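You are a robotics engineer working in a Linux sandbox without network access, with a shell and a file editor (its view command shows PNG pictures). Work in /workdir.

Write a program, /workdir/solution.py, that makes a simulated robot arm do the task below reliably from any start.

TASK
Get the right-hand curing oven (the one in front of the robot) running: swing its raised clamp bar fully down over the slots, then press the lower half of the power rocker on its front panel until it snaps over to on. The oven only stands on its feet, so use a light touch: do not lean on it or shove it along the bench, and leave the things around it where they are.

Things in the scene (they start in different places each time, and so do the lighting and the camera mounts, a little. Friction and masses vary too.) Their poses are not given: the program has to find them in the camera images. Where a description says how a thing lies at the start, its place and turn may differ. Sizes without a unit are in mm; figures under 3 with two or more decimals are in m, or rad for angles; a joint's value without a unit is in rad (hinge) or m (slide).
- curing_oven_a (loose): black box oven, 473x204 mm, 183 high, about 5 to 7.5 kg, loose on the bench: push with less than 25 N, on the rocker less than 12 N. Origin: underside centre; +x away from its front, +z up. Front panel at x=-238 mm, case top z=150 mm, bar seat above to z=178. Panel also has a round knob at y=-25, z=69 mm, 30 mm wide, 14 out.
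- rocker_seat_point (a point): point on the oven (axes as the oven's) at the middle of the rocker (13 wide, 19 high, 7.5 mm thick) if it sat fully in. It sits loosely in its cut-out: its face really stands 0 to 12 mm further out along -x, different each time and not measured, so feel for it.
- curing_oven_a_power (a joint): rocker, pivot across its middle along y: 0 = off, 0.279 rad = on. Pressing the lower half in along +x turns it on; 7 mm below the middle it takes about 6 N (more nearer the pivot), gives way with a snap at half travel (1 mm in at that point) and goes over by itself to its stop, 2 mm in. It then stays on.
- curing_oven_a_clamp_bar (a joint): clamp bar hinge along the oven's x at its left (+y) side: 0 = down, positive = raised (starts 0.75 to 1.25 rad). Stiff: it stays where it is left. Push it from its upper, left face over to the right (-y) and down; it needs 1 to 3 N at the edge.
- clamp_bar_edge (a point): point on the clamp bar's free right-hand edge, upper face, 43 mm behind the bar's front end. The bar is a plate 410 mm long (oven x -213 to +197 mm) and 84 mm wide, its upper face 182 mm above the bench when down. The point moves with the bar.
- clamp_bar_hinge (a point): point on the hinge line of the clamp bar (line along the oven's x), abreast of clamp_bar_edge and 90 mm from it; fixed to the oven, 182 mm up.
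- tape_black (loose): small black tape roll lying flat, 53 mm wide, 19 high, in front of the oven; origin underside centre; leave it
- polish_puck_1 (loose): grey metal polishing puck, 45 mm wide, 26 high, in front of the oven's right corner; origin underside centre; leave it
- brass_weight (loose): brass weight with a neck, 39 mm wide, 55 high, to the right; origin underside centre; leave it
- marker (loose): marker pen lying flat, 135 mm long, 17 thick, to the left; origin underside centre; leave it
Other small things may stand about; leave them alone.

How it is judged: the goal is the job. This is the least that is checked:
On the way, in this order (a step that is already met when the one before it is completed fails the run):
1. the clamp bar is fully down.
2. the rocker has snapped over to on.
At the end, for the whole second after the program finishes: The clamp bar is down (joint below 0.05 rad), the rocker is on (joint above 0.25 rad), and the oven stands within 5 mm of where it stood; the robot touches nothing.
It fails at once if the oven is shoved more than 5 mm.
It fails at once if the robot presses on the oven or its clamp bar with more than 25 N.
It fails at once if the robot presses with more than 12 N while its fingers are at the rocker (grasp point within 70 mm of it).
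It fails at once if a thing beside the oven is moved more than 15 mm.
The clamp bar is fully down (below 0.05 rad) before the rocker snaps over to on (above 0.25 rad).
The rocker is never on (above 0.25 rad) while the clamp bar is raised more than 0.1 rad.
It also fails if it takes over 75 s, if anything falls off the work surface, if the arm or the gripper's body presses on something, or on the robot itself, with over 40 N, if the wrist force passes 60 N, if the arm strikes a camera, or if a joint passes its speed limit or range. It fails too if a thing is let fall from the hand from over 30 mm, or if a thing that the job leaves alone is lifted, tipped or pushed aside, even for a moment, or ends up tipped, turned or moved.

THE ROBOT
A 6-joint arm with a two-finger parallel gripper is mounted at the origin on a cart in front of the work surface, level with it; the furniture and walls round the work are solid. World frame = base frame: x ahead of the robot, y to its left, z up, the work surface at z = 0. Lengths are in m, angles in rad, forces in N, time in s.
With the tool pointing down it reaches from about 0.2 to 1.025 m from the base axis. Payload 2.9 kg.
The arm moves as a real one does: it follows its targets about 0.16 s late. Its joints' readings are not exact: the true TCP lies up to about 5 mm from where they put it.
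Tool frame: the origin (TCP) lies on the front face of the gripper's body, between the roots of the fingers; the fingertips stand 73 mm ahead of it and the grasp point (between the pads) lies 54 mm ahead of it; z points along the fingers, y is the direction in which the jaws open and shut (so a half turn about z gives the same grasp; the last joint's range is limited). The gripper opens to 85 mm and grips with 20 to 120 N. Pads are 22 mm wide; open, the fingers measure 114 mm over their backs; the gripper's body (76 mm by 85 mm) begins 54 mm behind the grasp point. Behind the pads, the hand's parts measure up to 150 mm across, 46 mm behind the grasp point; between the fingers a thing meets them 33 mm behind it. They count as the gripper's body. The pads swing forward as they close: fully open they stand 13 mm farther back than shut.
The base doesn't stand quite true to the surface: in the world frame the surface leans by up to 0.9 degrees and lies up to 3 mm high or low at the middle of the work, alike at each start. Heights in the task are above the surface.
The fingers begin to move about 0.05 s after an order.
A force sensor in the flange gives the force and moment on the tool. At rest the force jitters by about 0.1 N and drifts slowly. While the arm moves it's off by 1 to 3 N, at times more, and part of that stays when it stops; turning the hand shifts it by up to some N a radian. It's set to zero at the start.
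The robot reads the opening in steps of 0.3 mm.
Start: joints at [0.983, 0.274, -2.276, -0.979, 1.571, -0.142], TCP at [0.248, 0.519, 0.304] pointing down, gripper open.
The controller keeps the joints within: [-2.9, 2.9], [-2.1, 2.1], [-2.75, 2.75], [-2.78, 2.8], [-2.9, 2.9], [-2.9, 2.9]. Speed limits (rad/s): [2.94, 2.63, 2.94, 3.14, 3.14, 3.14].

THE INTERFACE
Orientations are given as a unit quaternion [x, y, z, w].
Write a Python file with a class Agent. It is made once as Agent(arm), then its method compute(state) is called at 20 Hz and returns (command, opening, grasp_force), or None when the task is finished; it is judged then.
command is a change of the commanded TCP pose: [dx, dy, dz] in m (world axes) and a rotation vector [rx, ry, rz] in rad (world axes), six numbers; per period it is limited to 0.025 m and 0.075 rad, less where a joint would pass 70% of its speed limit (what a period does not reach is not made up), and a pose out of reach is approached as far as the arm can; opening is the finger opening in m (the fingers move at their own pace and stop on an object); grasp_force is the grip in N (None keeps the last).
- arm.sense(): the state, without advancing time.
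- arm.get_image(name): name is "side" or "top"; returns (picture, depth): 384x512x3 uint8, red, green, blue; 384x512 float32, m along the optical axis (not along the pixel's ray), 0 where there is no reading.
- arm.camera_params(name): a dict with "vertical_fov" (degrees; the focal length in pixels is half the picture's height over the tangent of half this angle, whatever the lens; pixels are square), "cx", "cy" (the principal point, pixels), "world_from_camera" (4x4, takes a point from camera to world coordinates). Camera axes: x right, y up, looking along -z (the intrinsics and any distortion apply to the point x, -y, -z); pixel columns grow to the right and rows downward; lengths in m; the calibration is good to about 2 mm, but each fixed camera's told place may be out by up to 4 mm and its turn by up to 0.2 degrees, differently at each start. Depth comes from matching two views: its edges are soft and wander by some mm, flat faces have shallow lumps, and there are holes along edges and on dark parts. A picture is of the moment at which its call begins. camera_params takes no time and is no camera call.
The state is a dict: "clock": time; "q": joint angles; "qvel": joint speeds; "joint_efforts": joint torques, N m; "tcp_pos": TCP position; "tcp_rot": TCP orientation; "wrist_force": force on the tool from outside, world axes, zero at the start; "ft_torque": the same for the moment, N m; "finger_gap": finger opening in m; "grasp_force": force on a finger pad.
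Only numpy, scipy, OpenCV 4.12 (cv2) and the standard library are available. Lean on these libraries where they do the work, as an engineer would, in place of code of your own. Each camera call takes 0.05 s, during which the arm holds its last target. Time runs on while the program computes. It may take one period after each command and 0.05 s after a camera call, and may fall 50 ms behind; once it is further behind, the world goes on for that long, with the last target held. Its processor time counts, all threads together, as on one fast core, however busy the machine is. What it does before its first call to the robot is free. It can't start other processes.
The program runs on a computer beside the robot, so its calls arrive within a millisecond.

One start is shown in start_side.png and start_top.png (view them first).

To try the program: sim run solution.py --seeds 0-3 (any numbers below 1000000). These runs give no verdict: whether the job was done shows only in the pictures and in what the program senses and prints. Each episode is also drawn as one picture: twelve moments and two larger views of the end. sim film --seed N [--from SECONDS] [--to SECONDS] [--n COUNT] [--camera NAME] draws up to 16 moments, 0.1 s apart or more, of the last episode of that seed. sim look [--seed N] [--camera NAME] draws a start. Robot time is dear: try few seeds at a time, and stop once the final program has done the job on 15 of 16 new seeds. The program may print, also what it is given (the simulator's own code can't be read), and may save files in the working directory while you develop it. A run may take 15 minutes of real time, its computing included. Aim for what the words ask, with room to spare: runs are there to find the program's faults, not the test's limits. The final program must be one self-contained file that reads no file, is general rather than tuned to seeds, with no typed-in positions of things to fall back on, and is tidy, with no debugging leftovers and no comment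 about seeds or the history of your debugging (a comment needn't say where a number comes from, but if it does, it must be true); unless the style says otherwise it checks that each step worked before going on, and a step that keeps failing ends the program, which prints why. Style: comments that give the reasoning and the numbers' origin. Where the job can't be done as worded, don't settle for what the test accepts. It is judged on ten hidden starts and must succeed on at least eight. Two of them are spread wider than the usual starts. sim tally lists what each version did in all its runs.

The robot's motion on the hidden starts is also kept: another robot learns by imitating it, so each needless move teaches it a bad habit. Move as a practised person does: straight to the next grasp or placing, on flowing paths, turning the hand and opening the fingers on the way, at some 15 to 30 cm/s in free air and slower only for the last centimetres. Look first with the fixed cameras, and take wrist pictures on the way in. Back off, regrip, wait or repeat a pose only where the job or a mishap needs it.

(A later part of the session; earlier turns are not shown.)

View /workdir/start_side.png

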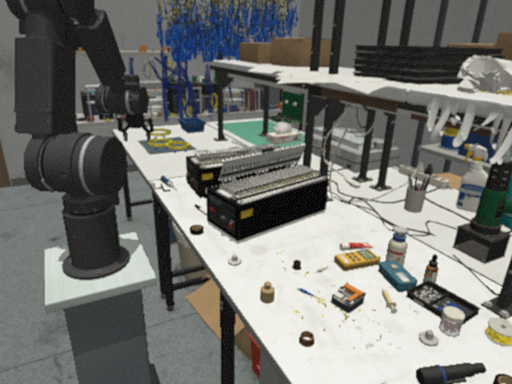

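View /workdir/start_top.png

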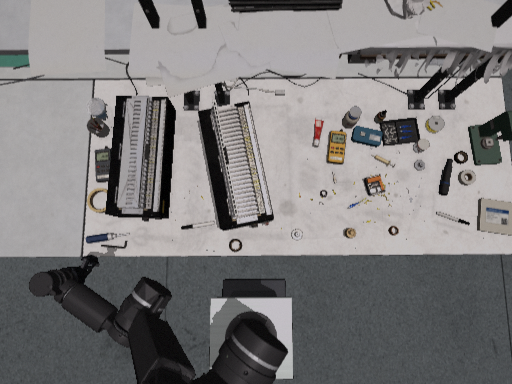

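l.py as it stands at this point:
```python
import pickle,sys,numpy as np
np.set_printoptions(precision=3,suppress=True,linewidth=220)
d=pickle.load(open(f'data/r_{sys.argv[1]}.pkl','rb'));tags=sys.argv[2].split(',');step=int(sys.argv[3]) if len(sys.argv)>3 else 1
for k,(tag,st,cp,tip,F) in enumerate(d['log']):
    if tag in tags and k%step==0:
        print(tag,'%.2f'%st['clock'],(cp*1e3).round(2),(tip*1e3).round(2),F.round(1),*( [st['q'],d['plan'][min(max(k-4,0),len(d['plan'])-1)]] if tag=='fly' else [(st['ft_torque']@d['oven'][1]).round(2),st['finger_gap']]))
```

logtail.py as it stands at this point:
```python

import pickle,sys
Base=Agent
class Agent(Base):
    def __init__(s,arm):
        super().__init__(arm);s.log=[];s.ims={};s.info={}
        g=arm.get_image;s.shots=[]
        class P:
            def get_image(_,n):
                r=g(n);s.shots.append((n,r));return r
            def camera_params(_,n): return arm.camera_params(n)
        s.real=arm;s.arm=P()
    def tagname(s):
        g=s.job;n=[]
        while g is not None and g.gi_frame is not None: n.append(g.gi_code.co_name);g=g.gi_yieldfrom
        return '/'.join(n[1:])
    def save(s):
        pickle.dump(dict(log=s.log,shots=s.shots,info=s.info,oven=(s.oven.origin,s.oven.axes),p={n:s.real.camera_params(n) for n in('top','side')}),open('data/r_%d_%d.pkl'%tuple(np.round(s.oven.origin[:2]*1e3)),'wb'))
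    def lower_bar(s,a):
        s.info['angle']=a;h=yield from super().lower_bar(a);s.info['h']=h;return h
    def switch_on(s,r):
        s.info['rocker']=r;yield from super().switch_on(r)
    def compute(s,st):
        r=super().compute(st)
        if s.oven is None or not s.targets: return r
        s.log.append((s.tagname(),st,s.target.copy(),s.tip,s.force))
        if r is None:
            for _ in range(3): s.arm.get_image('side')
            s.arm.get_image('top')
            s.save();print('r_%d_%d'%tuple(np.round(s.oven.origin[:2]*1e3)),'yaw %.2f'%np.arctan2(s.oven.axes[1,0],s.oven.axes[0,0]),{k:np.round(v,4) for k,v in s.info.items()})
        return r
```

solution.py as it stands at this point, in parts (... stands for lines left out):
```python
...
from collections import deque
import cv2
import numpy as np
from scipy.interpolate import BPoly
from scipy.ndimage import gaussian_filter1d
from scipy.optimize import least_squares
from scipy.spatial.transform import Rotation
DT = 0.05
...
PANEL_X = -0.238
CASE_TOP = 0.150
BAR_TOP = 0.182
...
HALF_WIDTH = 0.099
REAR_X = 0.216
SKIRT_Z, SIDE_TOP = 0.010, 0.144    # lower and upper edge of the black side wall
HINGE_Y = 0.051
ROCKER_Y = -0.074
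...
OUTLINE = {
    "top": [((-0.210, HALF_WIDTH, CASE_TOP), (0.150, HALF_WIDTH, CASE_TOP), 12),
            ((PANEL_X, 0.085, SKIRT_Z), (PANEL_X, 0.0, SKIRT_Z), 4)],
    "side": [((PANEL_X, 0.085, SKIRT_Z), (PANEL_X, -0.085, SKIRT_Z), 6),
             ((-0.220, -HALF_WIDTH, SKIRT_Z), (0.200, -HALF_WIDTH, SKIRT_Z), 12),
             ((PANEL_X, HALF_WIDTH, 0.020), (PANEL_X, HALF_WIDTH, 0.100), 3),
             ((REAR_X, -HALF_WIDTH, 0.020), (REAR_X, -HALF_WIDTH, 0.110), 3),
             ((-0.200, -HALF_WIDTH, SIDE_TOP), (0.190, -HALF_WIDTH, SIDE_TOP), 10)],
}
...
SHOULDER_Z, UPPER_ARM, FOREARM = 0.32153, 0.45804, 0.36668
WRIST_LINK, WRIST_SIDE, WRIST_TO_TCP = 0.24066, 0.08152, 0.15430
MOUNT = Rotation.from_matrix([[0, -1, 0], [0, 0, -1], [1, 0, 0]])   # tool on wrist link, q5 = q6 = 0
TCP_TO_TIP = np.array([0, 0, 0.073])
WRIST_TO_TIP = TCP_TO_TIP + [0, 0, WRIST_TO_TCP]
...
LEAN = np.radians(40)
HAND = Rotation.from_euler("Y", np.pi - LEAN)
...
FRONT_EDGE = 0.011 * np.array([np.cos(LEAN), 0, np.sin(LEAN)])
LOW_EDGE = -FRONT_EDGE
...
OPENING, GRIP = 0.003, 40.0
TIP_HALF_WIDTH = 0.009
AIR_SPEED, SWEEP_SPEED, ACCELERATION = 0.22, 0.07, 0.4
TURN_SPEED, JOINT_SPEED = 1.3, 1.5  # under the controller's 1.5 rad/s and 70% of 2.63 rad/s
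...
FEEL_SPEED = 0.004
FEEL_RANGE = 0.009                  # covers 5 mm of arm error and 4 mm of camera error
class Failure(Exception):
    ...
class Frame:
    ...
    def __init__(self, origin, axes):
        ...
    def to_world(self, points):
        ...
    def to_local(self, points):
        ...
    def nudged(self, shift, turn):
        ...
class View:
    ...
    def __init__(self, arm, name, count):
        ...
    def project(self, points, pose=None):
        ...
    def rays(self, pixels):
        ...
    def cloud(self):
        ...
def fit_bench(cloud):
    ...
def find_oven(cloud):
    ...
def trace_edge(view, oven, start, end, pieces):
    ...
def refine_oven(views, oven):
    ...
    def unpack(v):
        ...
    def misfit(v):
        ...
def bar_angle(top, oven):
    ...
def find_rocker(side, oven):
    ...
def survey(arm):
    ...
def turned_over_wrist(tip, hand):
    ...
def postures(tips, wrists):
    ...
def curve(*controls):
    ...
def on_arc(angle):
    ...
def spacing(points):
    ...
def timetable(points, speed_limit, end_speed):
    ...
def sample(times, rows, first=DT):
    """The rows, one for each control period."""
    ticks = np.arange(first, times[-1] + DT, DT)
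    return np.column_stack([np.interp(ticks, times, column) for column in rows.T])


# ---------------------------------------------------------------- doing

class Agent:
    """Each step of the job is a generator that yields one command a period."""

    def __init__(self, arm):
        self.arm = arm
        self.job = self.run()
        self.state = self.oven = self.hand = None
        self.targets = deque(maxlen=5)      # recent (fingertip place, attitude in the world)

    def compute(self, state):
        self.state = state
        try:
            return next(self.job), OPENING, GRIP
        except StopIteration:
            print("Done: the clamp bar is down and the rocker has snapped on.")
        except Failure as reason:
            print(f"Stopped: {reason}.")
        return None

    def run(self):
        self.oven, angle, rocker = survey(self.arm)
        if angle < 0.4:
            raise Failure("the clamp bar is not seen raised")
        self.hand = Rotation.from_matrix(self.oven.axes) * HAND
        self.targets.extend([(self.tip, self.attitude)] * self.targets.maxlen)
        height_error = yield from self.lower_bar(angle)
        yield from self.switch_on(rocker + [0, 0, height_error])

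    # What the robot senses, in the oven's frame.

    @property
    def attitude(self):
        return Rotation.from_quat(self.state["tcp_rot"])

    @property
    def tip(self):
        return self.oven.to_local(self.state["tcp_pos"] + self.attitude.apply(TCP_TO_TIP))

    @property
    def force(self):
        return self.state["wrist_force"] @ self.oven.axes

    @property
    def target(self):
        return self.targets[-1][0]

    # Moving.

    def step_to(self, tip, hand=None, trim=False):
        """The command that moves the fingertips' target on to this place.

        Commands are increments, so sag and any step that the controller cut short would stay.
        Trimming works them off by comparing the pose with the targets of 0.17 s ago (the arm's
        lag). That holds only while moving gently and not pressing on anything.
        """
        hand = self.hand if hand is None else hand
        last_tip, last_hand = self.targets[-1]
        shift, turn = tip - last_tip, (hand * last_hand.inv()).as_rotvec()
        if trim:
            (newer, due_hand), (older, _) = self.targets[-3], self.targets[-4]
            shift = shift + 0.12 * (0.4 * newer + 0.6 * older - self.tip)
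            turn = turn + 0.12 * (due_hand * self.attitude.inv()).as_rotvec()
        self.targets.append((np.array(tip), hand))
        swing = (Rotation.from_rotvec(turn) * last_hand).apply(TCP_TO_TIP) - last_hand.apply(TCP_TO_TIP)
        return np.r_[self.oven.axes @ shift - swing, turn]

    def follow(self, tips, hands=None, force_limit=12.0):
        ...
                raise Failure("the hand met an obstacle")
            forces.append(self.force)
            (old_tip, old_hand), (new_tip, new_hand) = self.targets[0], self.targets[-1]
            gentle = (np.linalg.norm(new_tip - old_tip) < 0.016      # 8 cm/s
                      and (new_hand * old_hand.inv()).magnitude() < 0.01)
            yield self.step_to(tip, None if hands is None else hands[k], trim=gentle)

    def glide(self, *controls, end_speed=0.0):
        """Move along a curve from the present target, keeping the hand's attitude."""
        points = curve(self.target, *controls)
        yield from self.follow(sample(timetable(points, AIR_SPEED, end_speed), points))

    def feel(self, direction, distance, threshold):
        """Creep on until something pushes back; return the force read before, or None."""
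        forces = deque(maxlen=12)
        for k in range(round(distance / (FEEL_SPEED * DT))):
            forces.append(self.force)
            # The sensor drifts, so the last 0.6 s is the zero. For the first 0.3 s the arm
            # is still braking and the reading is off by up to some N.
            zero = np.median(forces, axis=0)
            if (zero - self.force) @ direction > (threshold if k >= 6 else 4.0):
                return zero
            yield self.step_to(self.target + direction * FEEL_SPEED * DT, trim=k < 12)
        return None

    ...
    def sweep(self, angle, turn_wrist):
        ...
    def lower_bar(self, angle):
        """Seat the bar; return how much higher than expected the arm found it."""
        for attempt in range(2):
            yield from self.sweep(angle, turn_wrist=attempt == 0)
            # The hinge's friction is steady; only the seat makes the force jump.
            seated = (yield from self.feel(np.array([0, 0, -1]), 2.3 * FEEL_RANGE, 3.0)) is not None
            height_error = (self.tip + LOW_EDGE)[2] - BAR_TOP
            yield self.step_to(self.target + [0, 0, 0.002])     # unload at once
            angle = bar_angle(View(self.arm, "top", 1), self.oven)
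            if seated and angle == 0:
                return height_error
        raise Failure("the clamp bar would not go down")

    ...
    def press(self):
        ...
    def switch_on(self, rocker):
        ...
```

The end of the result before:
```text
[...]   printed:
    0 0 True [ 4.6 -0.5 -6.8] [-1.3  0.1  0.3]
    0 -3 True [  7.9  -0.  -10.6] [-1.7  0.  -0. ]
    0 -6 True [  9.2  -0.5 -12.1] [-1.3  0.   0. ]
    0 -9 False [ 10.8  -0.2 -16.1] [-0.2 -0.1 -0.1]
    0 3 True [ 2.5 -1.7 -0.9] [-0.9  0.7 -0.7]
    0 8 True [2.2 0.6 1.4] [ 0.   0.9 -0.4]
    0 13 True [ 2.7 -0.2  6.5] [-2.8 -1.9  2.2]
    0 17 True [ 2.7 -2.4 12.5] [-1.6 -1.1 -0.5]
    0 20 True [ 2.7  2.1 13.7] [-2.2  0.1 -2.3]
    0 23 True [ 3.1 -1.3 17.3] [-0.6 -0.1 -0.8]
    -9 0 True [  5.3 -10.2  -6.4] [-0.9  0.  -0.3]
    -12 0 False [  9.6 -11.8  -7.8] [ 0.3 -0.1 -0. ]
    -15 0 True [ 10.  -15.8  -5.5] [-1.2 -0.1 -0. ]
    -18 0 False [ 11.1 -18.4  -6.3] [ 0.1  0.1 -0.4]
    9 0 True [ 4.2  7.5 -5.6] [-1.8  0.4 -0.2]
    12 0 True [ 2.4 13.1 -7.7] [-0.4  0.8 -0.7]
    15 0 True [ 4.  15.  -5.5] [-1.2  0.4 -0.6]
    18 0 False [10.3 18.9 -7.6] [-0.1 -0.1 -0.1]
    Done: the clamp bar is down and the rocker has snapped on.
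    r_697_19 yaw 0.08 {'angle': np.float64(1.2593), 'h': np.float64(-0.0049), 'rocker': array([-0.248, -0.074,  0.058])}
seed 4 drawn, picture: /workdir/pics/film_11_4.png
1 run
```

```bash
cd /workdir; cat > l.py <<'E'
import pickle,sys,numpy as np
np.set_printoptions(precision=3,suppress=True,linewidth=220)
d=pickle.load(open(f'data/r_{sys.argv[1]}.pkl','rb'));t0,t1=map(float,sys.argv[2:4]);step=int(sys.argv[4]) if len(sys.argv)>4 else 1
f=lambda v,n=1:' '.join(f'{x:7.{n}f}' for x in v)
for k,(tag,st,cp,tip,F) in enumerate(d['log']):
    if t0<=st['clock']<=t1 and k%step==0:
        print(f'{tag[-16:]:16s} %5.2f'%st['clock'],f(cp*1e3),'|',f(tip*1e3,2),'|',f(F))
E
python3 l.py 697_19 3 12 2; python3 l.py 697_19 19 25 1
```

```text
bar/sweep/follow  3.05  -194.4   156.1   273.1 | -213.07  200.25  281.78 |     2.6     1.3     0.4
bar/sweep/follow  3.15  -186.0   136.0   270.4 | -203.78  181.96  280.03 |     3.3     1.8     3.5
bar/sweep/follow  3.25  -178.4   115.5   267.4 | -193.78  162.00  277.77 |     4.9     2.1     1.7
bar/sweep/follow  3.35  -172.4    96.0   264.1 | -184.72  141.22  274.64 |     6.2     1.8     3.1
bar/sweep/follow  3.45  -168.7    79.9   261.1 | -177.15  120.34  270.93 |     7.0    -0.5     2.5
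bar/sweep/follow  3.55  -167.0    67.5   258.7 | -171.22  100.72  267.12 |     5.2    -0.1     2.2
bar/sweep/follow  3.65  -166.6    58.8   257.1 | -167.82   84.41  263.80 |     4.6     1.0    -0.1
bar/sweep/follow  3.75  -166.6    51.9   256.6 | -166.71   72.17  261.37 |     5.0     0.1     2.2
bar/sweep/follow  3.85  -166.6    45.0   255.4 | -166.59   63.66  260.06 |     4.3     0.4     2.1
bar/sweep/follow  3.95  -166.6    38.2   253.5 | -166.01   56.35  259.57 |     3.8     0.4     1.5
bar/sweep/follow  4.05  -166.6    31.7   250.9 | -165.60   48.36  258.42 |     4.7     0.5     0.8
bar/sweep/follow  4.15  -166.6    25.5   247.7 | -167.28   39.92  255.02 |     3.8    -0.6     1.9
bar/sweep/follow  4.25  -166.6    19.7   243.8 | -167.94   31.92  250.31 |     5.3     1.3     4.3
bar/sweep/follow  4.35  -166.6    14.3   239.4 | -168.10   24.52  245.83 |     4.6     0.9     4.8
bar/sweep/follow  4.45  -166.6     9.3   234.4 | -167.88   18.15  241.61 |     2.8     0.9     4.5
bar/sweep/follow  4.55  -166.6     5.0   229.0 | -167.59   12.81  237.19 |     2.4     2.7     2.9
bar/sweep/follow  4.65  -166.6     1.1   223.1 | -167.19    8.01  232.45 |     2.9     1.8     3.8
bar/sweep/follow  4.75  -166.6    -2.0   216.9 | -166.80    3.72  227.31 |     2.8     1.0     4.8
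bar/sweep/follow  4.85  -166.6    -4.6   210.4 | -166.54   -0.03  221.69 |     3.0     1.2     5.4
bar/sweep/follow  4.95  -166.6    -6.4   203.6 | -166.39   -3.20  215.59 |     2.3     0.4     4.7
bar/sweep/follow  5.05  -166.6    -7.3   199.0 | -166.32   -5.67  209.14 |     4.0    -0.0     4.2
bar/sweep/follow  5.15  -166.6    -7.4   198.1 | -166.42   -7.28  202.72 |     4.9     0.1     4.2
r/lower_bar/feel  5.25  -166.6    -7.4   197.7 | -166.81   -7.82  198.17 |     6.1    -1.2     3.5
r/lower_bar/feel  5.35  -166.6    -7.4   197.3 | -166.83   -7.85  196.75 |     4.6    -1.2     3.9
r/lower_bar/feel  5.45  -166.6    -7.4   196.9 | -166.61   -7.91  196.62 |     3.4    -0.2     3.6
r/lower_bar/feel  5.55  -166.6    -7.4   196.5 | -166.53   -7.93  196.47 |     3.5    -0.1     3.9
r/lower_bar/feel  5.65  -166.6    -7.4   196.1 | -166.52   -7.94  196.32 |     3.6    -0.2     3.7
r/lower_bar/feel  5.75  -166.6    -7.4   195.7 | -166.49   -7.95  196.20 |     3.5    -0.2     3.8
r/lower_bar/feel  5.85  -166.6    -7.4   195.3 | -166.46   -7.96  196.09 |     3.1    -0.2     3.9
r/lower_bar/feel  5.95  -166.6    -7.4   194.9 | -166.44   -7.96  195.93 |     3.1    -0.3     3.8
r/lower_bar/feel  6.05  -166.6    -7.4   194.5 | -166.40   -7.97  195.75 |     3.4    -0.1     3.7
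r/lower_bar/feel  6.15  -166.6    -7.4   194.1 | -166.40   -7.98  195.39 |     3.6    -0.5     3.6
r/lower_bar/feel  6.25  -166.6    -7.4   193.7 | -166.43   -7.96  194.48 |     4.1    -1.2     4.0
r/lower_bar/feel  6.35  -166.6    -7.4   193.3 | -166.46   -7.95  193.84 |     4.2    -1.6     4.0
r/lower_bar/feel  6.45  -166.6    -7.4   192.9 | -166.44   -7.61  193.50 |     4.5    -1.6     3.9
r/lower_bar/feel  6.55  -166.6    -7.4   192.5 | -166.43   -7.17  193.20 |     4.6    -1.5     4.0
r/lower_bar/feel  6.65  -166.6    -7.4   192.1 | -166.41   -6.96  192.84 |     4.6    -1.3     4.3
r/lower_bar/feel  6.75  -166.6    -7.4   191.7 | -166.42   -6.89  192.43 |     4.6    -1.7     4.0
r/lower_bar/feel  6.85  -166.6    -7.4   191.3 | -166.42   -6.90  192.02 |     4.8    -1.1     4.1
r/lower_bar/feel  6.95  -166.6    -7.4   190.9 | -166.42   -6.87  191.61 |     5.1    -1.3     4.2
r/lower_bar/feel  7.05  -166.6    -7.4   190.5 | -166.43   -6.88  191.22 |     4.8    -1.4     4.2
r/lower_bar/feel  7.15  -166.6    -7.4   190.1 | -166.46   -7.02  190.79 |     5.4    -0.9     3.9
r/lower_bar/feel  7.25  -166.6    -7.4   189.7 | -166.47   -7.07  190.38 |     5.5    -0.5     3.9
r/lower_bar/feel  7.35  -166.6    -7.4   189.3 | -166.46   -7.07  189.98 |     5.6    -0.8     3.9
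r/lower_bar/feel  7.45  -166.6    -7.4   188.9 | -166.46   -7.05  189.58 |     5.2    -1.1     3.8
r/lower_bar/feel  7.55  -166.6    -7.4   188.5 | -166.46   -7.07  189.19 |     5.3    -1.4     3.9
r/lower_bar/feel  7.65  -166.6    -7.4   188.1 | -166.45   -7.07  188.79 |     5.2    -1.4     3.7
r/lower_bar/feel  7.75  -166.6    -7.4   187.7 | -166.49   -7.19  188.36 |     5.7    -0.4     3.4
r/lower_bar/feel  7.85  -166.6    -7.4   187.3 | -166.51   -7.22  187.95 |     6.0    -0.3     3.5
r/lower_bar/feel  7.95  -166.6    -7.4   186.9 | -166.50   -7.21  187.55 |     5.9     0.0     3.4
r/lower_bar/feel  8.05  -166.6    -7.4   186.5 | -166.50   -7.22  187.16 |     6.0    -0.6     3.4
r/lower_bar/feel  8.15  -166.6    -7.4   186.1 | -166.49   -7.21  186.76 |     5.7    -1.0     3.5
r/lower_bar/feel  8.25  -166.6    -7.4   185.7 | -166.49   -7.22  186.36 |     6.0    -0.9     3.6
r/lower_bar/feel  8.35  -166.6    -7.4   185.3 | -166.49   -7.21  185.96 |     5.6    -0.9     3.5
r/lower_bar/feel  8.45  -166.6    -7.4   184.9 | -166.50   -7.21  185.56 |     5.6    -0.9     3.5
r/lower_bar/feel  8.55  -166.6    -7.4   184.5 | -166.51   -7.21  185.16 |     5.6    -1.0     3.5
r/lower_bar/feel  8.65  -166.6    -7.4   184.1 | -166.52   -7.20  184.75 |     5.8    -1.1     3.6
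r/lower_bar/feel  8.75  -166.6    -7.4   183.7 | -166.53   -7.19  184.35 |     5.6    -1.0     4.0
_on/glide/follow  8.85  -166.9    -7.4   186.5 | -166.49   -7.20  184.12 |     4.3    -1.6    11.9
_on/glide/follow  9.00  -168.7    -7.9   189.6 | -166.49   -7.20  184.11 |     4.3    -1.9    12.2
_on/glide/follow  9.10  -174.3   -10.2   194.7 | -166.48   -7.20  184.11 |     4.3    -1.7    12.4
_on/glide/follow  9.20  -184.1   -15.0   199.7 | -167.57   -7.21  184.44 |     6.0     0.7     2.4
_on/glide/follow  9.30  -197.9   -22.2   203.3 | -174.46   -8.59  188.29 |     5.9     0.6     1.1
_on/glide/follow  9.40  -215.4   -31.7   204.3 | -185.00  -13.71  196.13 |     4.9     1.2     1.7
_on/glide/follow  9.50  -234.4   -42.2   200.9 | -199.71  -21.67  202.83 |     5.4    -0.1     1.8
_on/glide/follow  9.60  -251.8   -52.0   191.9 | -217.67  -30.86  204.73 |     5.1     0.5     2.7
_on/glide/follow  9.70  -265.7   -60.1   177.0 | -235.95  -41.23  201.35 |     4.3    -0.3     3.0
_on/glide/follow  9.80  -274.9   -65.9   157.9 | -253.04  -50.99  192.65 |     5.1    -1.6     3.5
_on/glide/follow  9.90  -280.0   -69.6   136.9 | -266.23  -59.59  180.69 |     2.3    -0.3     2.9
_on/glide/follow 10.00  -282.1   -71.9   115.1 | -275.02  -66.03  164.57 |     3.9    -0.9     3.1
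_on/glide/follow 10.10  -281.9   -73.1    93.3 | -280.30  -70.04  143.96 |     3.5     0.6     1.3
_on/glide/follow 10.20  -280.2   -73.7    74.6 | -282.67  -72.32  121.95 |     5.1     1.5     2.8
_on/glide/follow 10.30  -277.7   -73.9    60.1 | -282.84  -73.48  100.50 |     4.6     0.3     1.1
_on/glide/follow 10.40  -274.4   -74.0    49.8 | -281.64  -74.24   81.76 |     4.1     1.3     1.2
_on/glide/follow 10.50  -270.2   -74.0    44.6 | -280.13  -74.95   66.83 |     3.7    -0.5     1.0
_on/glide/follow 10.60  -267.6   -74.0    44.0 | -278.89  -72.70   55.19 |     4.1    -0.2     0.7
/switch_on/press 10.70  -267.3   -74.0    44.0 | -274.48  -72.24   48.50 |     4.6    -0.1     1.1
/switch_on/press 10.80  -267.1   -74.0    44.0 | -268.74  -73.74   46.06 |     5.2    -0.6     1.4
/switch_on/press 10.90  -266.8   -74.0    44.0 | -266.50  -74.30   45.38 |     4.4     0.5     1.9
/switch_on/press 11.00  -266.6   -74.0    44.0 | -266.46  -74.15   45.13 |     4.8     0.5     1.8
/switch_on/press 11.10  -266.3   -74.0    44.0 | -266.54  -74.06   44.84 |     4.4     0.7     1.8
/switch_on/press 11.20  -266.1   -74.0    44.0 | -265.91  -74.43   44.61 |     4.6     0.4     1.7
/switch_on/press 11.30  -265.8   -74.0    44.0 | -265.35  -74.66   44.42 |     4.3     0.5     1.9
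/switch_on/press 11.40  -265.6   -74.0    44.0 | -265.10  -74.64   44.27 |     4.4     0.7     1.9
/switch_on/press 11.50  -265.3   -74.0    44.0 | -264.83  -74.65   44.19 |     4.7     0.5     1.9
/switch_on/press 11.60  -265.1   -74.0    44.0 | -264.49  -74.70   44.15 |     4.4     0.5     1.8
/switch_on/press 11.70  -264.8   -74.0    44.0 | -264.13  -74.78   44.12 |     4.5     0.7     1.5
/switch_on/press 11.80  -264.6   -74.0    44.0 | -263.82  -74.84   44.08 |     4.7     0.5     1.9
/switch_on/press 11.90  -264.3   -74.0    44.0 | -263.49  -74.88   44.05 |     4.5     0.2     1.9
/switch_on/press 12.00  -264.1   -74.0    44.0 | -263.16  -74.95   44.03 |     4.8     0.3     1.9
ess/glide/follow 19.00  -248.4   -74.0    41.0 | -248.48  -73.99   40.41 |     1.7     0.0     1.7
ess/glide/follow 19.05  -249.9   -74.0    40.9 | -248.44  -73.97   40.39 |     1.4    -0.3     1.7
ess/glide/follow 19.10  -252.3   -74.0    40.6 | -248.44  -73.98   40.40 |     1.4    -0.3     1.9
ess/glide/follow 19.15  -255.0   -74.0    39.8 | -248.44  -73.98   40.40 |     1.2    -0.1     1.8
ess/glide/follow 19.20  -255.7   -74.0    38.3 | -248.43  -73.99   40.40 |     1.4    -0.3     1.8
ess/glide/follow 19.25  -254.9   -74.0    38.0 | -249.12  -73.96   40.24 |     4.9     0.1     2.1
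ess/glide/follow 19.30  -254.8   -74.0    38.0 | -250.96  -74.06   39.45 |     5.7    -0.6     1.9
/switch_on/press 19.35  -254.8   -74.0    38.0 | -253.20  -73.98   38.35 |     4.7     0.3     2.3
/switch_on/press 19.40  -254.8   -74.0    38.0 | -255.14  -73.25   37.64 |     4.2     0.2     1.9
/switch_on/press 19.45  -254.8   -74.0    38.0 | -256.32  -72.93   37.23 |     4.0     0.6     1.6
/switch_on/press 19.50  -254.8   -74.0    38.0 | -256.69  -73.06   37.02 |     4.7     0.1     2.0
/switch_on/press 19.55  -254.8   -74.0    38.0 | -256.60  -73.39   36.96 |     4.9     0.4     1.8
/switch_on/press 19.60  -254.8   -74.0    38.0 | -256.42  -73.71   36.94 |     4.8     0.2     2.0
/switch_on/press 19.65  -254.8   -74.0    38.0 | -256.32  -73.89   36.93 |     5.0     0.5     1.8
/switch_on/press 19.70  -254.8   -74.0    38.0 | -256.26  -73.97   36.93 |     4.8     0.1     1.7
/switch_on/press 19.75  -254.7   -74.0    38.0 | -256.23  -73.96   36.94 |     4.9     0.6     1.9
/switch_on/press 19.80  -254.5   -74.0    38.0 | -256.23  -73.95   36.93 |     4.9     0.6     1.9
/switch_on/press 19.85  -254.4   -74.0    38.0 | -256.23  -73.95   36.94 |     4.9     0.4     1.7
/switch_on/press 19.90  -254.3   -74.0    38.0 | -256.15  -74.01   37.09 |     4.9     0.6     1.9
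/switch_on/press 19.95  -254.2   -74.0    38.0 | -255.98  -74.14   37.42 |     4.8     0.8     1.6
/switch_on/press 20.00  -254.0   -74.0    38.0 | -255.78  -74.28   37.79 |     4.9     0.5     1.8
/switch_on/press 20.05  -253.9   -74.0    38.0 | -255.60  -74.41   38.11 |     5.1     0.3     1.5
/switch_on/press 20.10  -253.8   -74.0    38.0 | -255.50  -74.48   38.31 |     4.9     0.5     1.4
/switch_on/press 20.15  -253.7   -74.0    38.0 | -255.46  -74.53   38.41 |     4.7     0.4     1.6
/switch_on/press 20.20  -253.5   -74.0    38.0 | -255.45  -74.52   38.42 |     4.9     0.5     1.7
/switch_on/press 20.25  -253.4   -74.0    38.0 | -255.44  -74.53   38.42 |     4.6     0.4     1.6
/switch_on/press 20.30  -253.3   -74.0    38.0 | -255.45  -74.53   38.42 |     4.7     0.5     1.5
/switch_on/press 20.35  -253.2   -74.0    38.0 | -255.45  -74.53   38.42 |     4.7     0.4     1.5
/switch_on/press 20.40  -253.0   -74.0    38.0 | -255.46  -74.52   38.42 |     4.8     0.5     1.6
/switch_on/press 20.45  -252.9   -74.0    38.0 | -255.27  -74.64   38.46 |     4.7     0.5     1.7
/switch_on/press 20.50  -252.8   -74.0    38.0 | -254.68  -74.83   38.60 |     4.4     0.2     2.0
/switch_on/press 20.55  -252.7   -74.0    38.0 | -253.92  -74.99   38.76 |     4.7    -0.1     1.7
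/switch_on/press 20.60  -252.5   -74.0    38.0 | -253.22  -75.07   38.90 |     4.8     0.0     1.7
/switch_on/press 20.65  -252.4   -74.0    38.0 | -252.69  -75.05   39.02 |     4.5     0.3     1.8
/switch_on/press 20.70  -252.3   -74.0    38.0 | -252.30  -74.99   39.10 |     4.6     0.3     1.5
/switch_on/press 20.75  -252.2   -74.0    38.0 | -252.02  -74.89   39.15 |     4.4     0.2     1.6
/switch_on/press 20.80  -252.0   -74.0    38.0 | -251.84  -74.78   39.22 |     4.5    -0.2     1.8
/switch_on/press 20.85  -251.9   -74.0    38.0 | -251.89  -74.54   39.35 |     4.3    -0.0     1.9
/switch_on/press 20.90  -251.8   -74.0    38.0 | -251.82  -74.42   39.46 |     4.4     0.0     1.9
/switch_on/press 20.95  -251.7   -74.0    38.0 | -251.67  -74.37   39.54 |     4.1     0.4     1.7
/switch_on/press 21.00  -251.5   -74.0    38.0 | -251.50  -74.35   39.62 |     4.2     0.2     1.7
/switch_on/press 21.05  -251.4   -74.0    38.0 | -251.35  -74.33   39.70 |     4.4     0.3     1.8
/switch_on/press 21.10  -251.3   -74.0    38.0 | -251.32  -74.58   39.68 |     4.0     0.4     2.0
/switch_on/press 21.15  -251.2   -74.0    38.0 | -251.23  -74.68   39.70 |     3.9     0.3     2.2
/switch_on/press 21.20  -251.0   -74.0    38.0 | -251.10  -74.69   39.75 |     4.1     0.3     1.8
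/switch_on/press 21.25  -250.9   -74.0    38.0 | -250.98  -74.75   39.79 |     4.0     0.3     2.1
/switch_on/press 21.30  -250.8   -74.0    38.0 | -250.85  -74.79   39.83 |     4.0     0.2     2.0
/switch_on/press 21.35  -250.7   -74.0    38.0 | -250.71  -74.83   39.87 |     4.2     0.2     1.8
/switch_on/press 21.40  -250.5   -74.0    38.0 | -250.58  -74.86   39.93 |     4.0     0.2     1.7
/switch_on/press 21.45  -250.4   -74.0    38.0 | -250.44  -74.90   39.96 |     4.2     0.2     1.9
/switch_on/press 21.50  -250.3   -74.0    38.0 | -250.30  -74.92   40.02 |     4.1     0.5     1.9
/switch_on/press 21.55  -250.1   -74.0    38.0 | -250.16  -74.94   40.06 |     4.1     0.5     1.9
/switch_on/press 21.60  -249.9   -74.0    38.0 | -250.01  -74.97   40.11 |     3.9     0.3     2.1
/switch_on/press 21.65  -249.7   -74.0    38.0 | -249.85  -75.00   40.16 |     4.2     0.5     2.1
/switch_on/press 21.70  -249.5   -74.0    38.0 | -249.67  -75.02   40.22 |     4.0     0.4     2.0
/switch_on/press 21.75  -249.3   -74.0    38.0 | -249.46  -75.06   40.28 |     4.1     0.6     2.3
/switch_on/press 21.80  -249.1   -74.0    38.0 | -249.34  -74.99   40.11 |     4.2     0.6     2.3
/switch_on/press 21.85  -248.9   -74.0    38.0 | -249.31  -74.88   39.78 |     4.0     0.6     2.1
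/switch_on/press 21.90  -248.7   -74.0    38.0 | -249.27  -74.75   39.43 |     4.3     0.5     2.1
/switch_on/press 21.95  -248.5   -74.0    38.0 | -249.23  -74.65   39.15 |     4.1     0.3     2.3
/switch_on/press 22.00  -248.3   -74.0    38.0 | -249.14  -74.56   38.97 |     4.6     0.4     2.2
/switch_on/press 22.05  -248.1   -74.0    38.0 | -248.99  -74.53   38.87 |     4.7     0.6     2.3
/switch_on/press 22.10  -247.9   -74.0    38.0 | -248.81  -74.52   38.84 |     4.5     0.4     2.2
/switch_on/press 22.15  -247.7   -74.0    38.0 | -248.61  -74.52   38.85 |     4.8     0.4     2.0
/switch_on/press 22.20  -247.5   -74.0    38.0 | -248.39  -74.53   38.87 |     4.6     0.3     1.9
/switch_on/press 22.25  -247.3   -74.0    38.0 | -248.18  -74.54   38.88 |     4.8     0.7     2.0
/switch_on/press 22.30  -247.1   -74.0    38.0 | -247.98  -74.54   38.89 |     4.7     0.4     1.8
/switch_on/press 22.35  -246.9   -74.0    38.0 | -247.78  -74.54   38.88 |     4.9     0.6     1.8
/switch_on/press 22.40  -246.7   -74.0    38.0 | -247.58  -74.54   38.88 |     4.7     0.6     2.2
/switch_on/press 22.45  -246.5   -74.0    38.0 | -247.41  -74.53   38.87 |     4.2     0.8     1.8
/switch_on/press 22.50  -247.5   -74.0    38.0 | -247.27  -74.51   38.85 |     3.4     0.5     2.1
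ess/glide/follow 22.55  -248.0   -74.0    38.0 | -247.17  -74.50   38.83 |     2.5     0.2     2.1
ess/glide/follow 22.60  -249.5   -74.0    37.9 | -247.09  -74.49   38.80 |     2.1     0.3     2.0
ess/glide/follow 22.65  -252.0   -74.0    37.7 | -247.09  -74.49   38.80 |     1.9     0.3     1.9
ess/glide/follow 22.70  -254.8   -74.0    36.9 | -247.09  -74.50   38.80 |     1.9     0.4     2.1
ess/glide/follow 22.75  -255.8   -74.0    35.4 | -247.10  -74.49   38.80 |     2.2     0.3     2.1
ess/glide/follow 22.80  -254.9   -74.0    35.0 | -247.87  -74.45   38.63 |     4.6     0.5     2.6
ess/glide/follow 22.85  -254.8   -74.0    35.0 | -249.91  -74.51   37.81 |     4.5    -0.1     1.8
/switch_on/press 22.90  -254.8   -74.0    35.0 | -252.37  -74.38   36.65 |     5.3    -0.4     1.7
/switch_on/press 22.95  -254.8   -74.0    35.0 | -254.52  -73.63   35.88 |     5.1     0.2     1.1
/switch_on/press 23.00  -254.8   -74.0    35.0 | -255.83  -73.29   35.42 |     4.5     0.5     1.6
/switch_on/press 23.05  -254.8   -74.0    35.0 | -256.21  -73.45   35.22 |     4.7     0.4     2.1
/switch_on/press 23.10  -254.8   -74.0    35.0 | -256.07  -73.81   35.15 |     4.8     0.3     1.9
/switch_on/press 23.15  -254.8   -74.0    35.0 | -255.88  -74.14   35.14 |     4.7     0.1     2.1
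/switch_on/press 23.20  -254.8   -74.0    35.0 | -255.76  -74.33   35.13 |     4.7     0.2     2.0
/switch_on/press 23.25  -254.8   -74.0    35.0 | -255.69  -74.39   35.13 |     4.6     0.2     2.2
/switch_on/press 23.30  -254.7   -74.0    35.0 | -255.65  -74.38   35.14 |     4.6     0.2     2.1
/switch_on/press 23.35  -254.5   -74.0    35.0 | -255.66  -74.37   35.14 |     4.7     0.1     2.2
/switch_on/press 23.40  -254.4   -74.0    35.0 | -255.65  -74.39   35.14 |     4.5     0.1     2.1
/switch_on/press 23.45  -254.3   -74.0    35.0 | -255.65  -74.38   35.14 |     4.6    -0.0     2.3
/switch_on/press 23.50  -254.2   -74.0    35.0 | -255.64  -74.39   35.14 |     4.5     0.3     2.2
/switch_on/press 23.55  -254.0   -74.0    35.0 | -255.65  -74.38   35.14 |     4.6     0.2     2.2
/switch_on/press 23.60  -253.9   -74.0    35.0 | -255.66  -74.38   35.14 |     4.7     0.1     2.2
/switch_on/press 23.65  -253.8   -74.0    35.0 | -255.65  -74.38   35.14 |     4.5     0.1     2.1
/switch_on/press 23.70  -253.7   -74.0    35.0 | -255.65  -74.38   35.14 |     4.7     0.3     2.2
/switch_on/press 23.75  -253.5   -74.0    35.0 | -255.65  -74.38   35.14 |     4.6     0.2     2.1
/switch_on/press 23.80  -253.4   -74.0    35.0 | -255.65  -74.38   35.14 |     4.5     0.2     2.4
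/switch_on/press 23.85  -253.3   -74.0    35.0 | -255.67  -74.37   35.10 |     4.9    -0.0     2.4
/switch_on/press 23.90  -253.2   -74.0    35.0 | -255.80  -74.26   34.86 |     4.8     0.2     2.0
/switch_on/press 23.95  -253.0   -74.0    35.0 | -255.86  -74.21   34.58 |     4.4     0.2     2.0
/switch_on/press 24.00  -252.9   -74.0    35.0 | -255.56  -74.41   34.42 |     4.3     0.2     2.1
/switch_on/press 24.05  -252.8   -74.0    35.0 | -254.94  -74.60   34.41 |     4.9     0.5     2.1
/switch_on/press 24.10  -252.7   -74.0    35.0 | -254.26  -74.70   34.49 |     4.9     0.1     2.0
/switch_on/press 24.15  -252.5   -74.0    35.0 | -253.69  -74.69   34.58 |     4.6     0.1     1.9
/switch_on/press 24.20  -252.4   -74.0    35.0 | -253.26  -74.62   34.66 |     4.5     0.1     1.8
/switch_on/press 24.25  -252.3   -74.0    35.0 | -252.94  -74.49   34.72 |     4.6    -0.0     1.8
/switch_on/press 24.30  -252.2   -74.0    35.0 | -252.70  -74.38   34.76 |     4.5     0.2     2.0
/switch_on/press 24.35  -252.0   -74.0    35.0 | -252.48  -74.29   34.83 |     4.7    -0.0     1.6
/switch_on/press 24.40  -251.9   -74.0    35.0 | -252.53  -74.06   34.96 |     4.5     0.3     1.8
/switch_on/press 24.45  -251.8   -74.0    35.0 | -252.47  -73.92   35.07 |     4.5     0.3     1.7
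/switch_on/press 24.50  -251.7   -74.0    35.0 | -252.31  -73.89   35.15 |     4.6     0.3     1.6
/switch_on/press 24.55  -251.5   -74.0    35.0 | -252.16  -73.86   35.23 |     4.6     0.2     1.6
/switch_on/press 24.60  -251.4   -74.0    35.0 | -252.02  -73.82   35.30 |     4.5     0.4     1.6
/switch_on/press 24.65  -251.3   -74.0    35.0 | -251.97  -74.02   35.30 |     4.7     0.5     1.8
/switch_on/press 24.70  -251.2   -74.0    35.0 | -251.99  -74.11   35.13 |     4.8     0.5     1.9
/switch_on/press 24.75  -251.0   -74.0    35.0 | -251.99  -74.03   34.93 |     4.8     0.3     1.6
/switch_on/press 24.80  -250.9   -74.0    35.0 | -252.00  -73.98   34.73 |     4.8     0.3     1.9
/switch_on/press 24.85  -250.8   -74.0    35.0 | -251.96  -73.97   34.63 |     4.8     0.4     1.9
/switch_on/press 24.90  -250.7   -74.0    35.0 | -251.86  -73.98   34.62 |     4.6     0.4     1.6
/switch_on/press 24.95  -250.5   -74.0    35.0 | -251.72  -74.02   34.67 |     4.5     0.2     1.5
/switch_on/press 25.00  -250.4   -74.0    35.0 | -251.57  -74.06   34.72 |     4.3     0.3     2.0
```

```bash
cd /workdir; cat > sg.py <<'E'
from solution import *
import pickle
np.set_printoptions(precision=4,suppress=True,linewidth=200)
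d=pickle.load(open('data/r_689.pkl','rb'));plan=d['plan'];st=d['log'][0][1]
def fk(q):
    ph=q[1]-q[2]+q[3];B=Rotation.from_euler('Z',q[0])
    R=B*Rotation.from_euler('YZ',[ph,q[4]])*MOUNT*Rotation.from_euler('Z',q[5])
    p=B.apply([UPPER_ARM*np.sin(q[1])+FOREARM*np.sin(q[1]-q[2])+WRIST_LINK*np.sin(ph),WRIST_SIDE,SHOULDER_Z+UPPER_ARM*np.cos(q[1])+FOREARM*np.cos(q[1]-q[2])+WRIST_LINK*np.cos(ph)])+R.apply([0,0,WRIST_TO_TCP])
    return p,R
def err(q,p,R):
    a,b=fk(q);return np.r_[p-a,(R*b.inv()).as_rotvec()]
def run(q,lam,it,plan):
    pp,pR=fk(st['q']);mx=0
    for qq in plan:
        p,R=fk(qq);a,b=fk(q);tp,tR=a+p-pp,R*pR.inv()*b;pp,pR=p,R;x=q.copy()
        for _ in range(it):
            e=err(x,tp,tR);J=np.array([(e-err(x+1e-6*v,tp,tR))/1e-6 for v in np.eye(6)]).T
            x=x+J.T@np.linalg.solve(J@J.T+lam**2*np.eye(6),e)
        r=np.max(np.abs(x-q)/(.7*.05*np.array([2.94,2.63,2.94,3.14,3.14,3.14])));mx=max(mx,r);q=q+(x-q)/max(1,r)
    return q-plan[-1],mx
print('obs [ 0.01304198 -0.00388978  0.00023755  0.00107047  0.0173779   0.02090513]')
qc=st['q']+[0,-.0003,.0002,-.0007,0,0]
for q in (st['q'],qc):
  for lam,it in ((1e-4,4),(.01,3),(.02,3),(.05,3),(.05,10),(.02,1),(.05,1)):
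    print(lam,it,*run(q,lam,it,plan))
L=[l for l in d['log'] if l[0]=='fly']
for k in range(28,50): print(k,plan[k-4],L[k][1]['q']-plan[k-4])
E
python3 sg.py
```

```text
obs [ 0.01304198 -0.00388978  0.00023755  0.00107047  0.0173779   0.02090513]
0.0001 4 [ 0. -0. -0. -0.  0.  0.] 0.6825517940206971
0.01 3 [ 0.0001 -0.0002 -0.0002 -0.0001  0.      0.0001] 0.6826862079321047
0.02 3 [ 0.0003 -0.0005 -0.0008 -0.0006  0.0001  0.0003] 0.6832700066630961
0.05 3 [ 0.0015 -0.0028 -0.0049 -0.0038  0.0008  0.0016] 0.6878714384267788
0.05 10 [ 0.0002 -0.0004 -0.0007 -0.0005  0.0001  0.0002] 0.6831434237228498
0.02 1 [ 0.1383 -0.0668 -0.0763 -0.0068  0.1746  0.2533] 2.080303061612048
0.05 1 [ 0.0877 -0.0862 -0.1819 -0.0999  0.0686  0.1004] 1.0657468920600321
0.0001 4 [ 0.0133 -0.0019  0.0008  0.0014  0.0204  0.0244] 1.3967616138421315
0.01 3 [ 0.0014 -0.0009  0.0003  0.0017  0.0014  0.0014] 1.0095159019083098
0.02 3 [ 0.002  -0.0019 -0.0017 -0.0001  0.0014  0.0016] 0.6834675460160342
0.05 3 [ 0.0036 -0.0047 -0.0066 -0.004   0.0023  0.0033] 0.6896719193223864
0.05 10 [ 0.0018 -0.0016 -0.0012  0.0001  0.0012  0.0015] 0.6831531325482555
0.02 1 [ 0.1621 -0.0717 -0.08   -0.0111  0.2063  0.2953] 2.199938937964882
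0.05 1 [ 0.0949 -0.0899 -0.1848 -0.1013  0.0768  0.1107] 1.0983034952267092
28 [ 0.9908  0.2326 -2.0631 -0.0052  0.5932 -0.193 ] [ 0.0028 -0.0081  0.0056 -0.0062  0.0029  0.0027]
29 [ 0.986   0.2351 -2.0687  0.0259  0.5399 -0.1957] [ 0.0031 -0.0081  0.0081 -0.0063  0.0027  0.0025]
30 [ 0.9801  0.2371 -2.0756  0.0565  0.4862 -0.1985] [ 0.0032 -0.0082  0.009  -0.0063  0.0026  0.0022]
31 [ 0.973   0.2385 -2.0836  0.0868  0.4319 -0.2013] [ 0.0032 -0.0082  0.0087 -0.0062  0.0026  0.0019]
32 [ 0.9647  0.2395 -2.0927  0.1173  0.377  -0.2042] [ 0.0032 -0.0083  0.008  -0.0063  0.0026  0.0015]
33 [ 0.955   0.2398 -2.1024  0.148   0.3215 -0.207 ] [ 0.0032 -0.0083  0.0074 -0.0067  0.0025  0.0009]
34 [ 0.9438  0.2394 -2.1128  0.1795  0.2651 -0.2099] [ 0.0032 -0.0079  0.0069 -0.0076  0.0024 -0.0001]
35 [ 0.9311  0.2383 -2.1234  0.212   0.2079 -0.2129] [ 0.0033 -0.0068  0.0062 -0.0096  0.0023 -0.0018]
36 [ 0.9166  0.2364 -2.1341  0.2459  0.1498 -0.2159] [ 0.0033 -0.005   0.004  -0.0166  0.0023 -0.0069]
37 [ 0.9003  0.2337 -2.1445  0.2816  0.0907 -0.219 ] [ 0.0037 -0.0022  0.0012 -0.0217  0.0037 -0.0101]
38 [ 0.882   0.2301 -2.1544  0.3196  0.0305 -0.2221] [ 0.0051  0.0013  0.0046 -0.0088  0.0089 -0.007 ]
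39 [ 0.8617  0.2256 -2.1633  0.3601 -0.0308 -0.2253] [ 0.0068  0.0052  0.0117  0.0016  0.013  -0.0007]
40 [ 0.8392  0.2203 -2.171   0.4038 -0.0934 -0.2285] [0.0081 0.008  0.018  0.0055 0.0148 0.004 ]
41 [ 0.8145  0.214  -2.1771  0.451  -0.1573 -0.2318] [0.0091 0.0094 0.0214 0.0075 0.0161 0.0073]
42 [ 0.7874  0.207  -2.181   0.502  -0.2225 -0.2352] [0.0099 0.0101 0.0224 0.0089 0.0173 0.0107]
43 [ 0.7579  0.1994 -2.1824  0.5571 -0.2891 -0.2387] [0.0106 0.0103 0.022  0.0098 0.0183 0.0141]
44 [ 0.7259  0.1914 -2.1809  0.6167 -0.3571 -0.2422] [0.0114 0.0105 0.0204 0.0101 0.0191 0.0175]
45 [ 0.6916  0.1833 -2.176   0.6806 -0.4265 -0.2458] [0.0122 0.0108 0.0162 0.01   0.0199 0.0179]
46 [ 0.6549  0.1755 -2.1674  0.7489 -0.4971 -0.2494] [0.0131 0.0112 0.0123 0.0099 0.021  0.0179]
47 [ 0.616   0.1686 -2.1547  0.8212 -0.5689 -0.2531] [0.0144 0.0116 0.0102 0.0086 0.0227 0.0186]
48 [ 0.5756  0.1633 -2.138   0.8961 -0.6408 -0.2569] [0.0159 0.0119 0.0095 0.0063 0.0247 0.0191]
49 [ 0.5349  0.16   -2.1178  0.9712 -0.7109 -0.2605] [0.0167 0.0119 0.0097 0.0049 0.0257 0.0196]
```

```bash
cd /workdir; python3 - <<'E'
s=open('solution.py').read()
a=s.index("    def step_to(");b=s.index("    def glide(")
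s=s[:a]+'''    def step_to(self, tip, hand=None):
        """The command that moves the fingertips' target on to this place."""
        hand = self.hand if hand is None else hand
        shift = self.oven.axes @ (tip - self.target)
        swing = hand.apply(TCP_TO_TIP) - self.target_hand.apply(TCP_TO_TIP)
        turn = (hand * self.target_hand.inv()).as_rotvec()
        self.target, self.target_hand = np.array(tip), hand
        return np.r_[shift - swing, turn]

    def follow(self, tips, hands=None):
        """Run along a sampled path; on meeting something solid, back out and give up."""
        hands = [self.hand] * len(tips) if hands is None else hands
        # The sensor's offset shifts as the hand turns, so only a rise within 0.4 s counts.
        # 12 N is beyond the bar's 3 N and the sensor's errors together.
        forces = deque([self.force], maxlen=8)
        for k, tip in enumerate(tips):
            if np.linalg.norm(self.force - forces[0]) > 12.0:
                for j in reversed(range(max(k - 10, 0), k)):
                    yield self.step_to(tips[j], hands[j])
                raise Failure("the hand met an obstacle")
            forces.append(self.force)
            yield self.step_to(tip, hands[k])

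'''+s[b:]
s=s.replace(", trim=k < 12)",")")
s=s.replace('''        self.state = self.oven = self.hand = None
        self.targets = deque(maxlen=5)      # recent (fingertip place, attitude in the world)
''','''        self.state = self.oven = None
        self.hand = None                            # the working attitude, in the world
        self.target = self.target_hand = None       # what the commands so far add up to
''')
s=s.replace('''        self.targets.extend([(self.tip, self.attitude)] * self.targets.maxlen)
''','''        # The start target points straight down, and the arm sags 0.001 rad from it. Even that
        # little would, at the singularity, make the controller cut a step short.
        sag, _ = Rotation.align_vectors([0, 0, -1], self.attitude.apply([0, 0, 1]))
        self.target_hand = sag * self.attitude
        self.target = self.oven.to_local(self.state["tcp_pos"] + self.target_hand.apply(TCP_TO_TIP))
''')
s=s.replace('''    @property
    def target(self):
        return self.targets[-1][0]

''','')
s=s.replace('''            yield self.step_to(self.target + [0, 0, 0.002])     # unload at once
''','''            # Commands are increments: recount from the readings, in case one was cut short.
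            self.target, self.target_hand = self.tip - [0, 0, LAG * FEEL_SPEED], self.attitude
            yield self.step_to(self.target + [0, 0, 0.002])     # unload at once
''')
s=s.replace("DT = 0.05\n","DT = 0.05\nLAG = 0.16                          # the arm follows its targets this late\n")
open('solution.py','w').write(s)
E
sed -i 's/not s.targets/s.target is None/' logtail.py
cat > probetail.py <<'E'
Logged=Agent
class Agent(Logged):
    def press(s):
        home=s.target.copy();r=s.info['rocker'];x0=None
        for dy,dz in [(0,12),(0,17),(0,22),(0,26),(0,7),(-11,10),(-14,10),(-17,10),(11,10),(14,10),(0,3),(0,-4),(0,0)]:
            p=home+[0,dy/1e3,dz/1e3]
            if x0 is not None: p[0]=x0-.0025
            yield from s.glide(s.target-[.02,0,0],p-[.03,0,0],p-[.015,0,0],p,end_speed=.003)
            F=[];hit=False
            for k in range(160 if x0 is None else 60):
                F.append(s.force);z=np.median(F[-12:],axis=0)
                if k>9 and (z-s.force)[0]>1.: hit=True;break
                yield s.step_to(s.target+[.0025*DT,0,0])
            print(dy,dz,hit,k,((s.tip+FRONT_EDGE-r)*1e3).round(1),(s.force-z).round(1),((s.tip-s.target)*1e3).round(1))
            if x0 is None: x0=s.tip[0]
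            yield s.step_to(s.target-[.002,0,0])
            if s.state['clock']>68: break
        return True
E
cat solution.py logtail.py > dev.py; cat dev.py probetail.py > probe.py; sim run probe.py --seeds 3,5
```

```text
seed 3: ran (9.9 s, 0.1 s of it while the program computed)
  peaks (forces smoothed over 0.04 s; joint_speed as a share of its limit): {'wrist_N': 12.49, 'joint_speed': 0.47}
  printed:
    Stopped: the hand met an obstacle.
    r_674_-82 yaw -0.01 {'angle': np.float64(0.8267), 'h': np.float64(-0.0006), 'rocker': array([-0.2501, -0.074 ,  0.0616])}
seed 5: ran (48.38 s, 0.08 s of it while the program computed)
  peaks (forces smoothed over 0.04 s; joint_speed as a share of its limit): {'wrist_N': 11.55, 'joint_speed': 0.48}
  printed:
    0 12 True 79 [-1.6  0.   5. ] [-1.7 -0.1  0. ] [-0.5  0.  -0. ]
    0 17 True 23 [-1.6  0.  10. ] [-1.   0.2  0.2] [-0.4  0.   0. ]
    0 22 True 24 [-1.5  0.  15. ] [-1.6  0.   0.6] [-0.5  0.  -0. ]
    0 26 True 26 [-1.3  0.  19. ] [-1.1 -0.1  0.3] [-0.4  0.  -0. ]
    0 7 True 24 [-1.6  0.1 -0.2] [-1.6  0.  -0.8] [-0.5  0.1 -0.2]
    -11 10 True 26 [ -1.3 -10.9   3. ] [-1.8 -0.4  0.2] [-0.5  0.1 -0. ]
    -14 10 False 59 [  3. -14.   3.] [-0.1 -0.2 -0.3] [-0.4  0.  -0. ]
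    -17 10 False 59 [  3.1 -17.    3. ] [-0.1  0.   0.2] [-0.4  0.  -0. ]
    11 10 True 24 [-1.5 11.   3. ] [-1.7 -0.2  0.4] [-0.4  0.  -0. ]
    14 10 True 25 [-1.4 14.1  3. ] [-1.5 -0.3  0. ] [-0.4  0.1 -0. ]
    0 3 True 30 [-0.7 -0.  -3.8] [-1.4  0.1 -0.3] [-0.3 -0.   0.2]
    0 -4 False 59 [  3.1   0.  -11. ] [-0.1  0.  -0.2] [-0.4  0.  -0. ]
    0 0 True 53 [ 2.1  0.1 -7. ] [-1.8  0.   0.1] [-0.5  0.1 -0. ]
    Done: the clamp bar is down and the rocker has snapped on.
    r_711_98 yaw 0.26 {'angle': np.float64(1.2664), 'h': np.float64(-0.0049), 'rocker': array([-0.2559, -0.074 ,  0.0568])}
seed 3 drawn, picture: /workdir/pics/film_13_3.png
seed 5 drawn, picture: /workdir/pics/film_13_5.png
2 run
```

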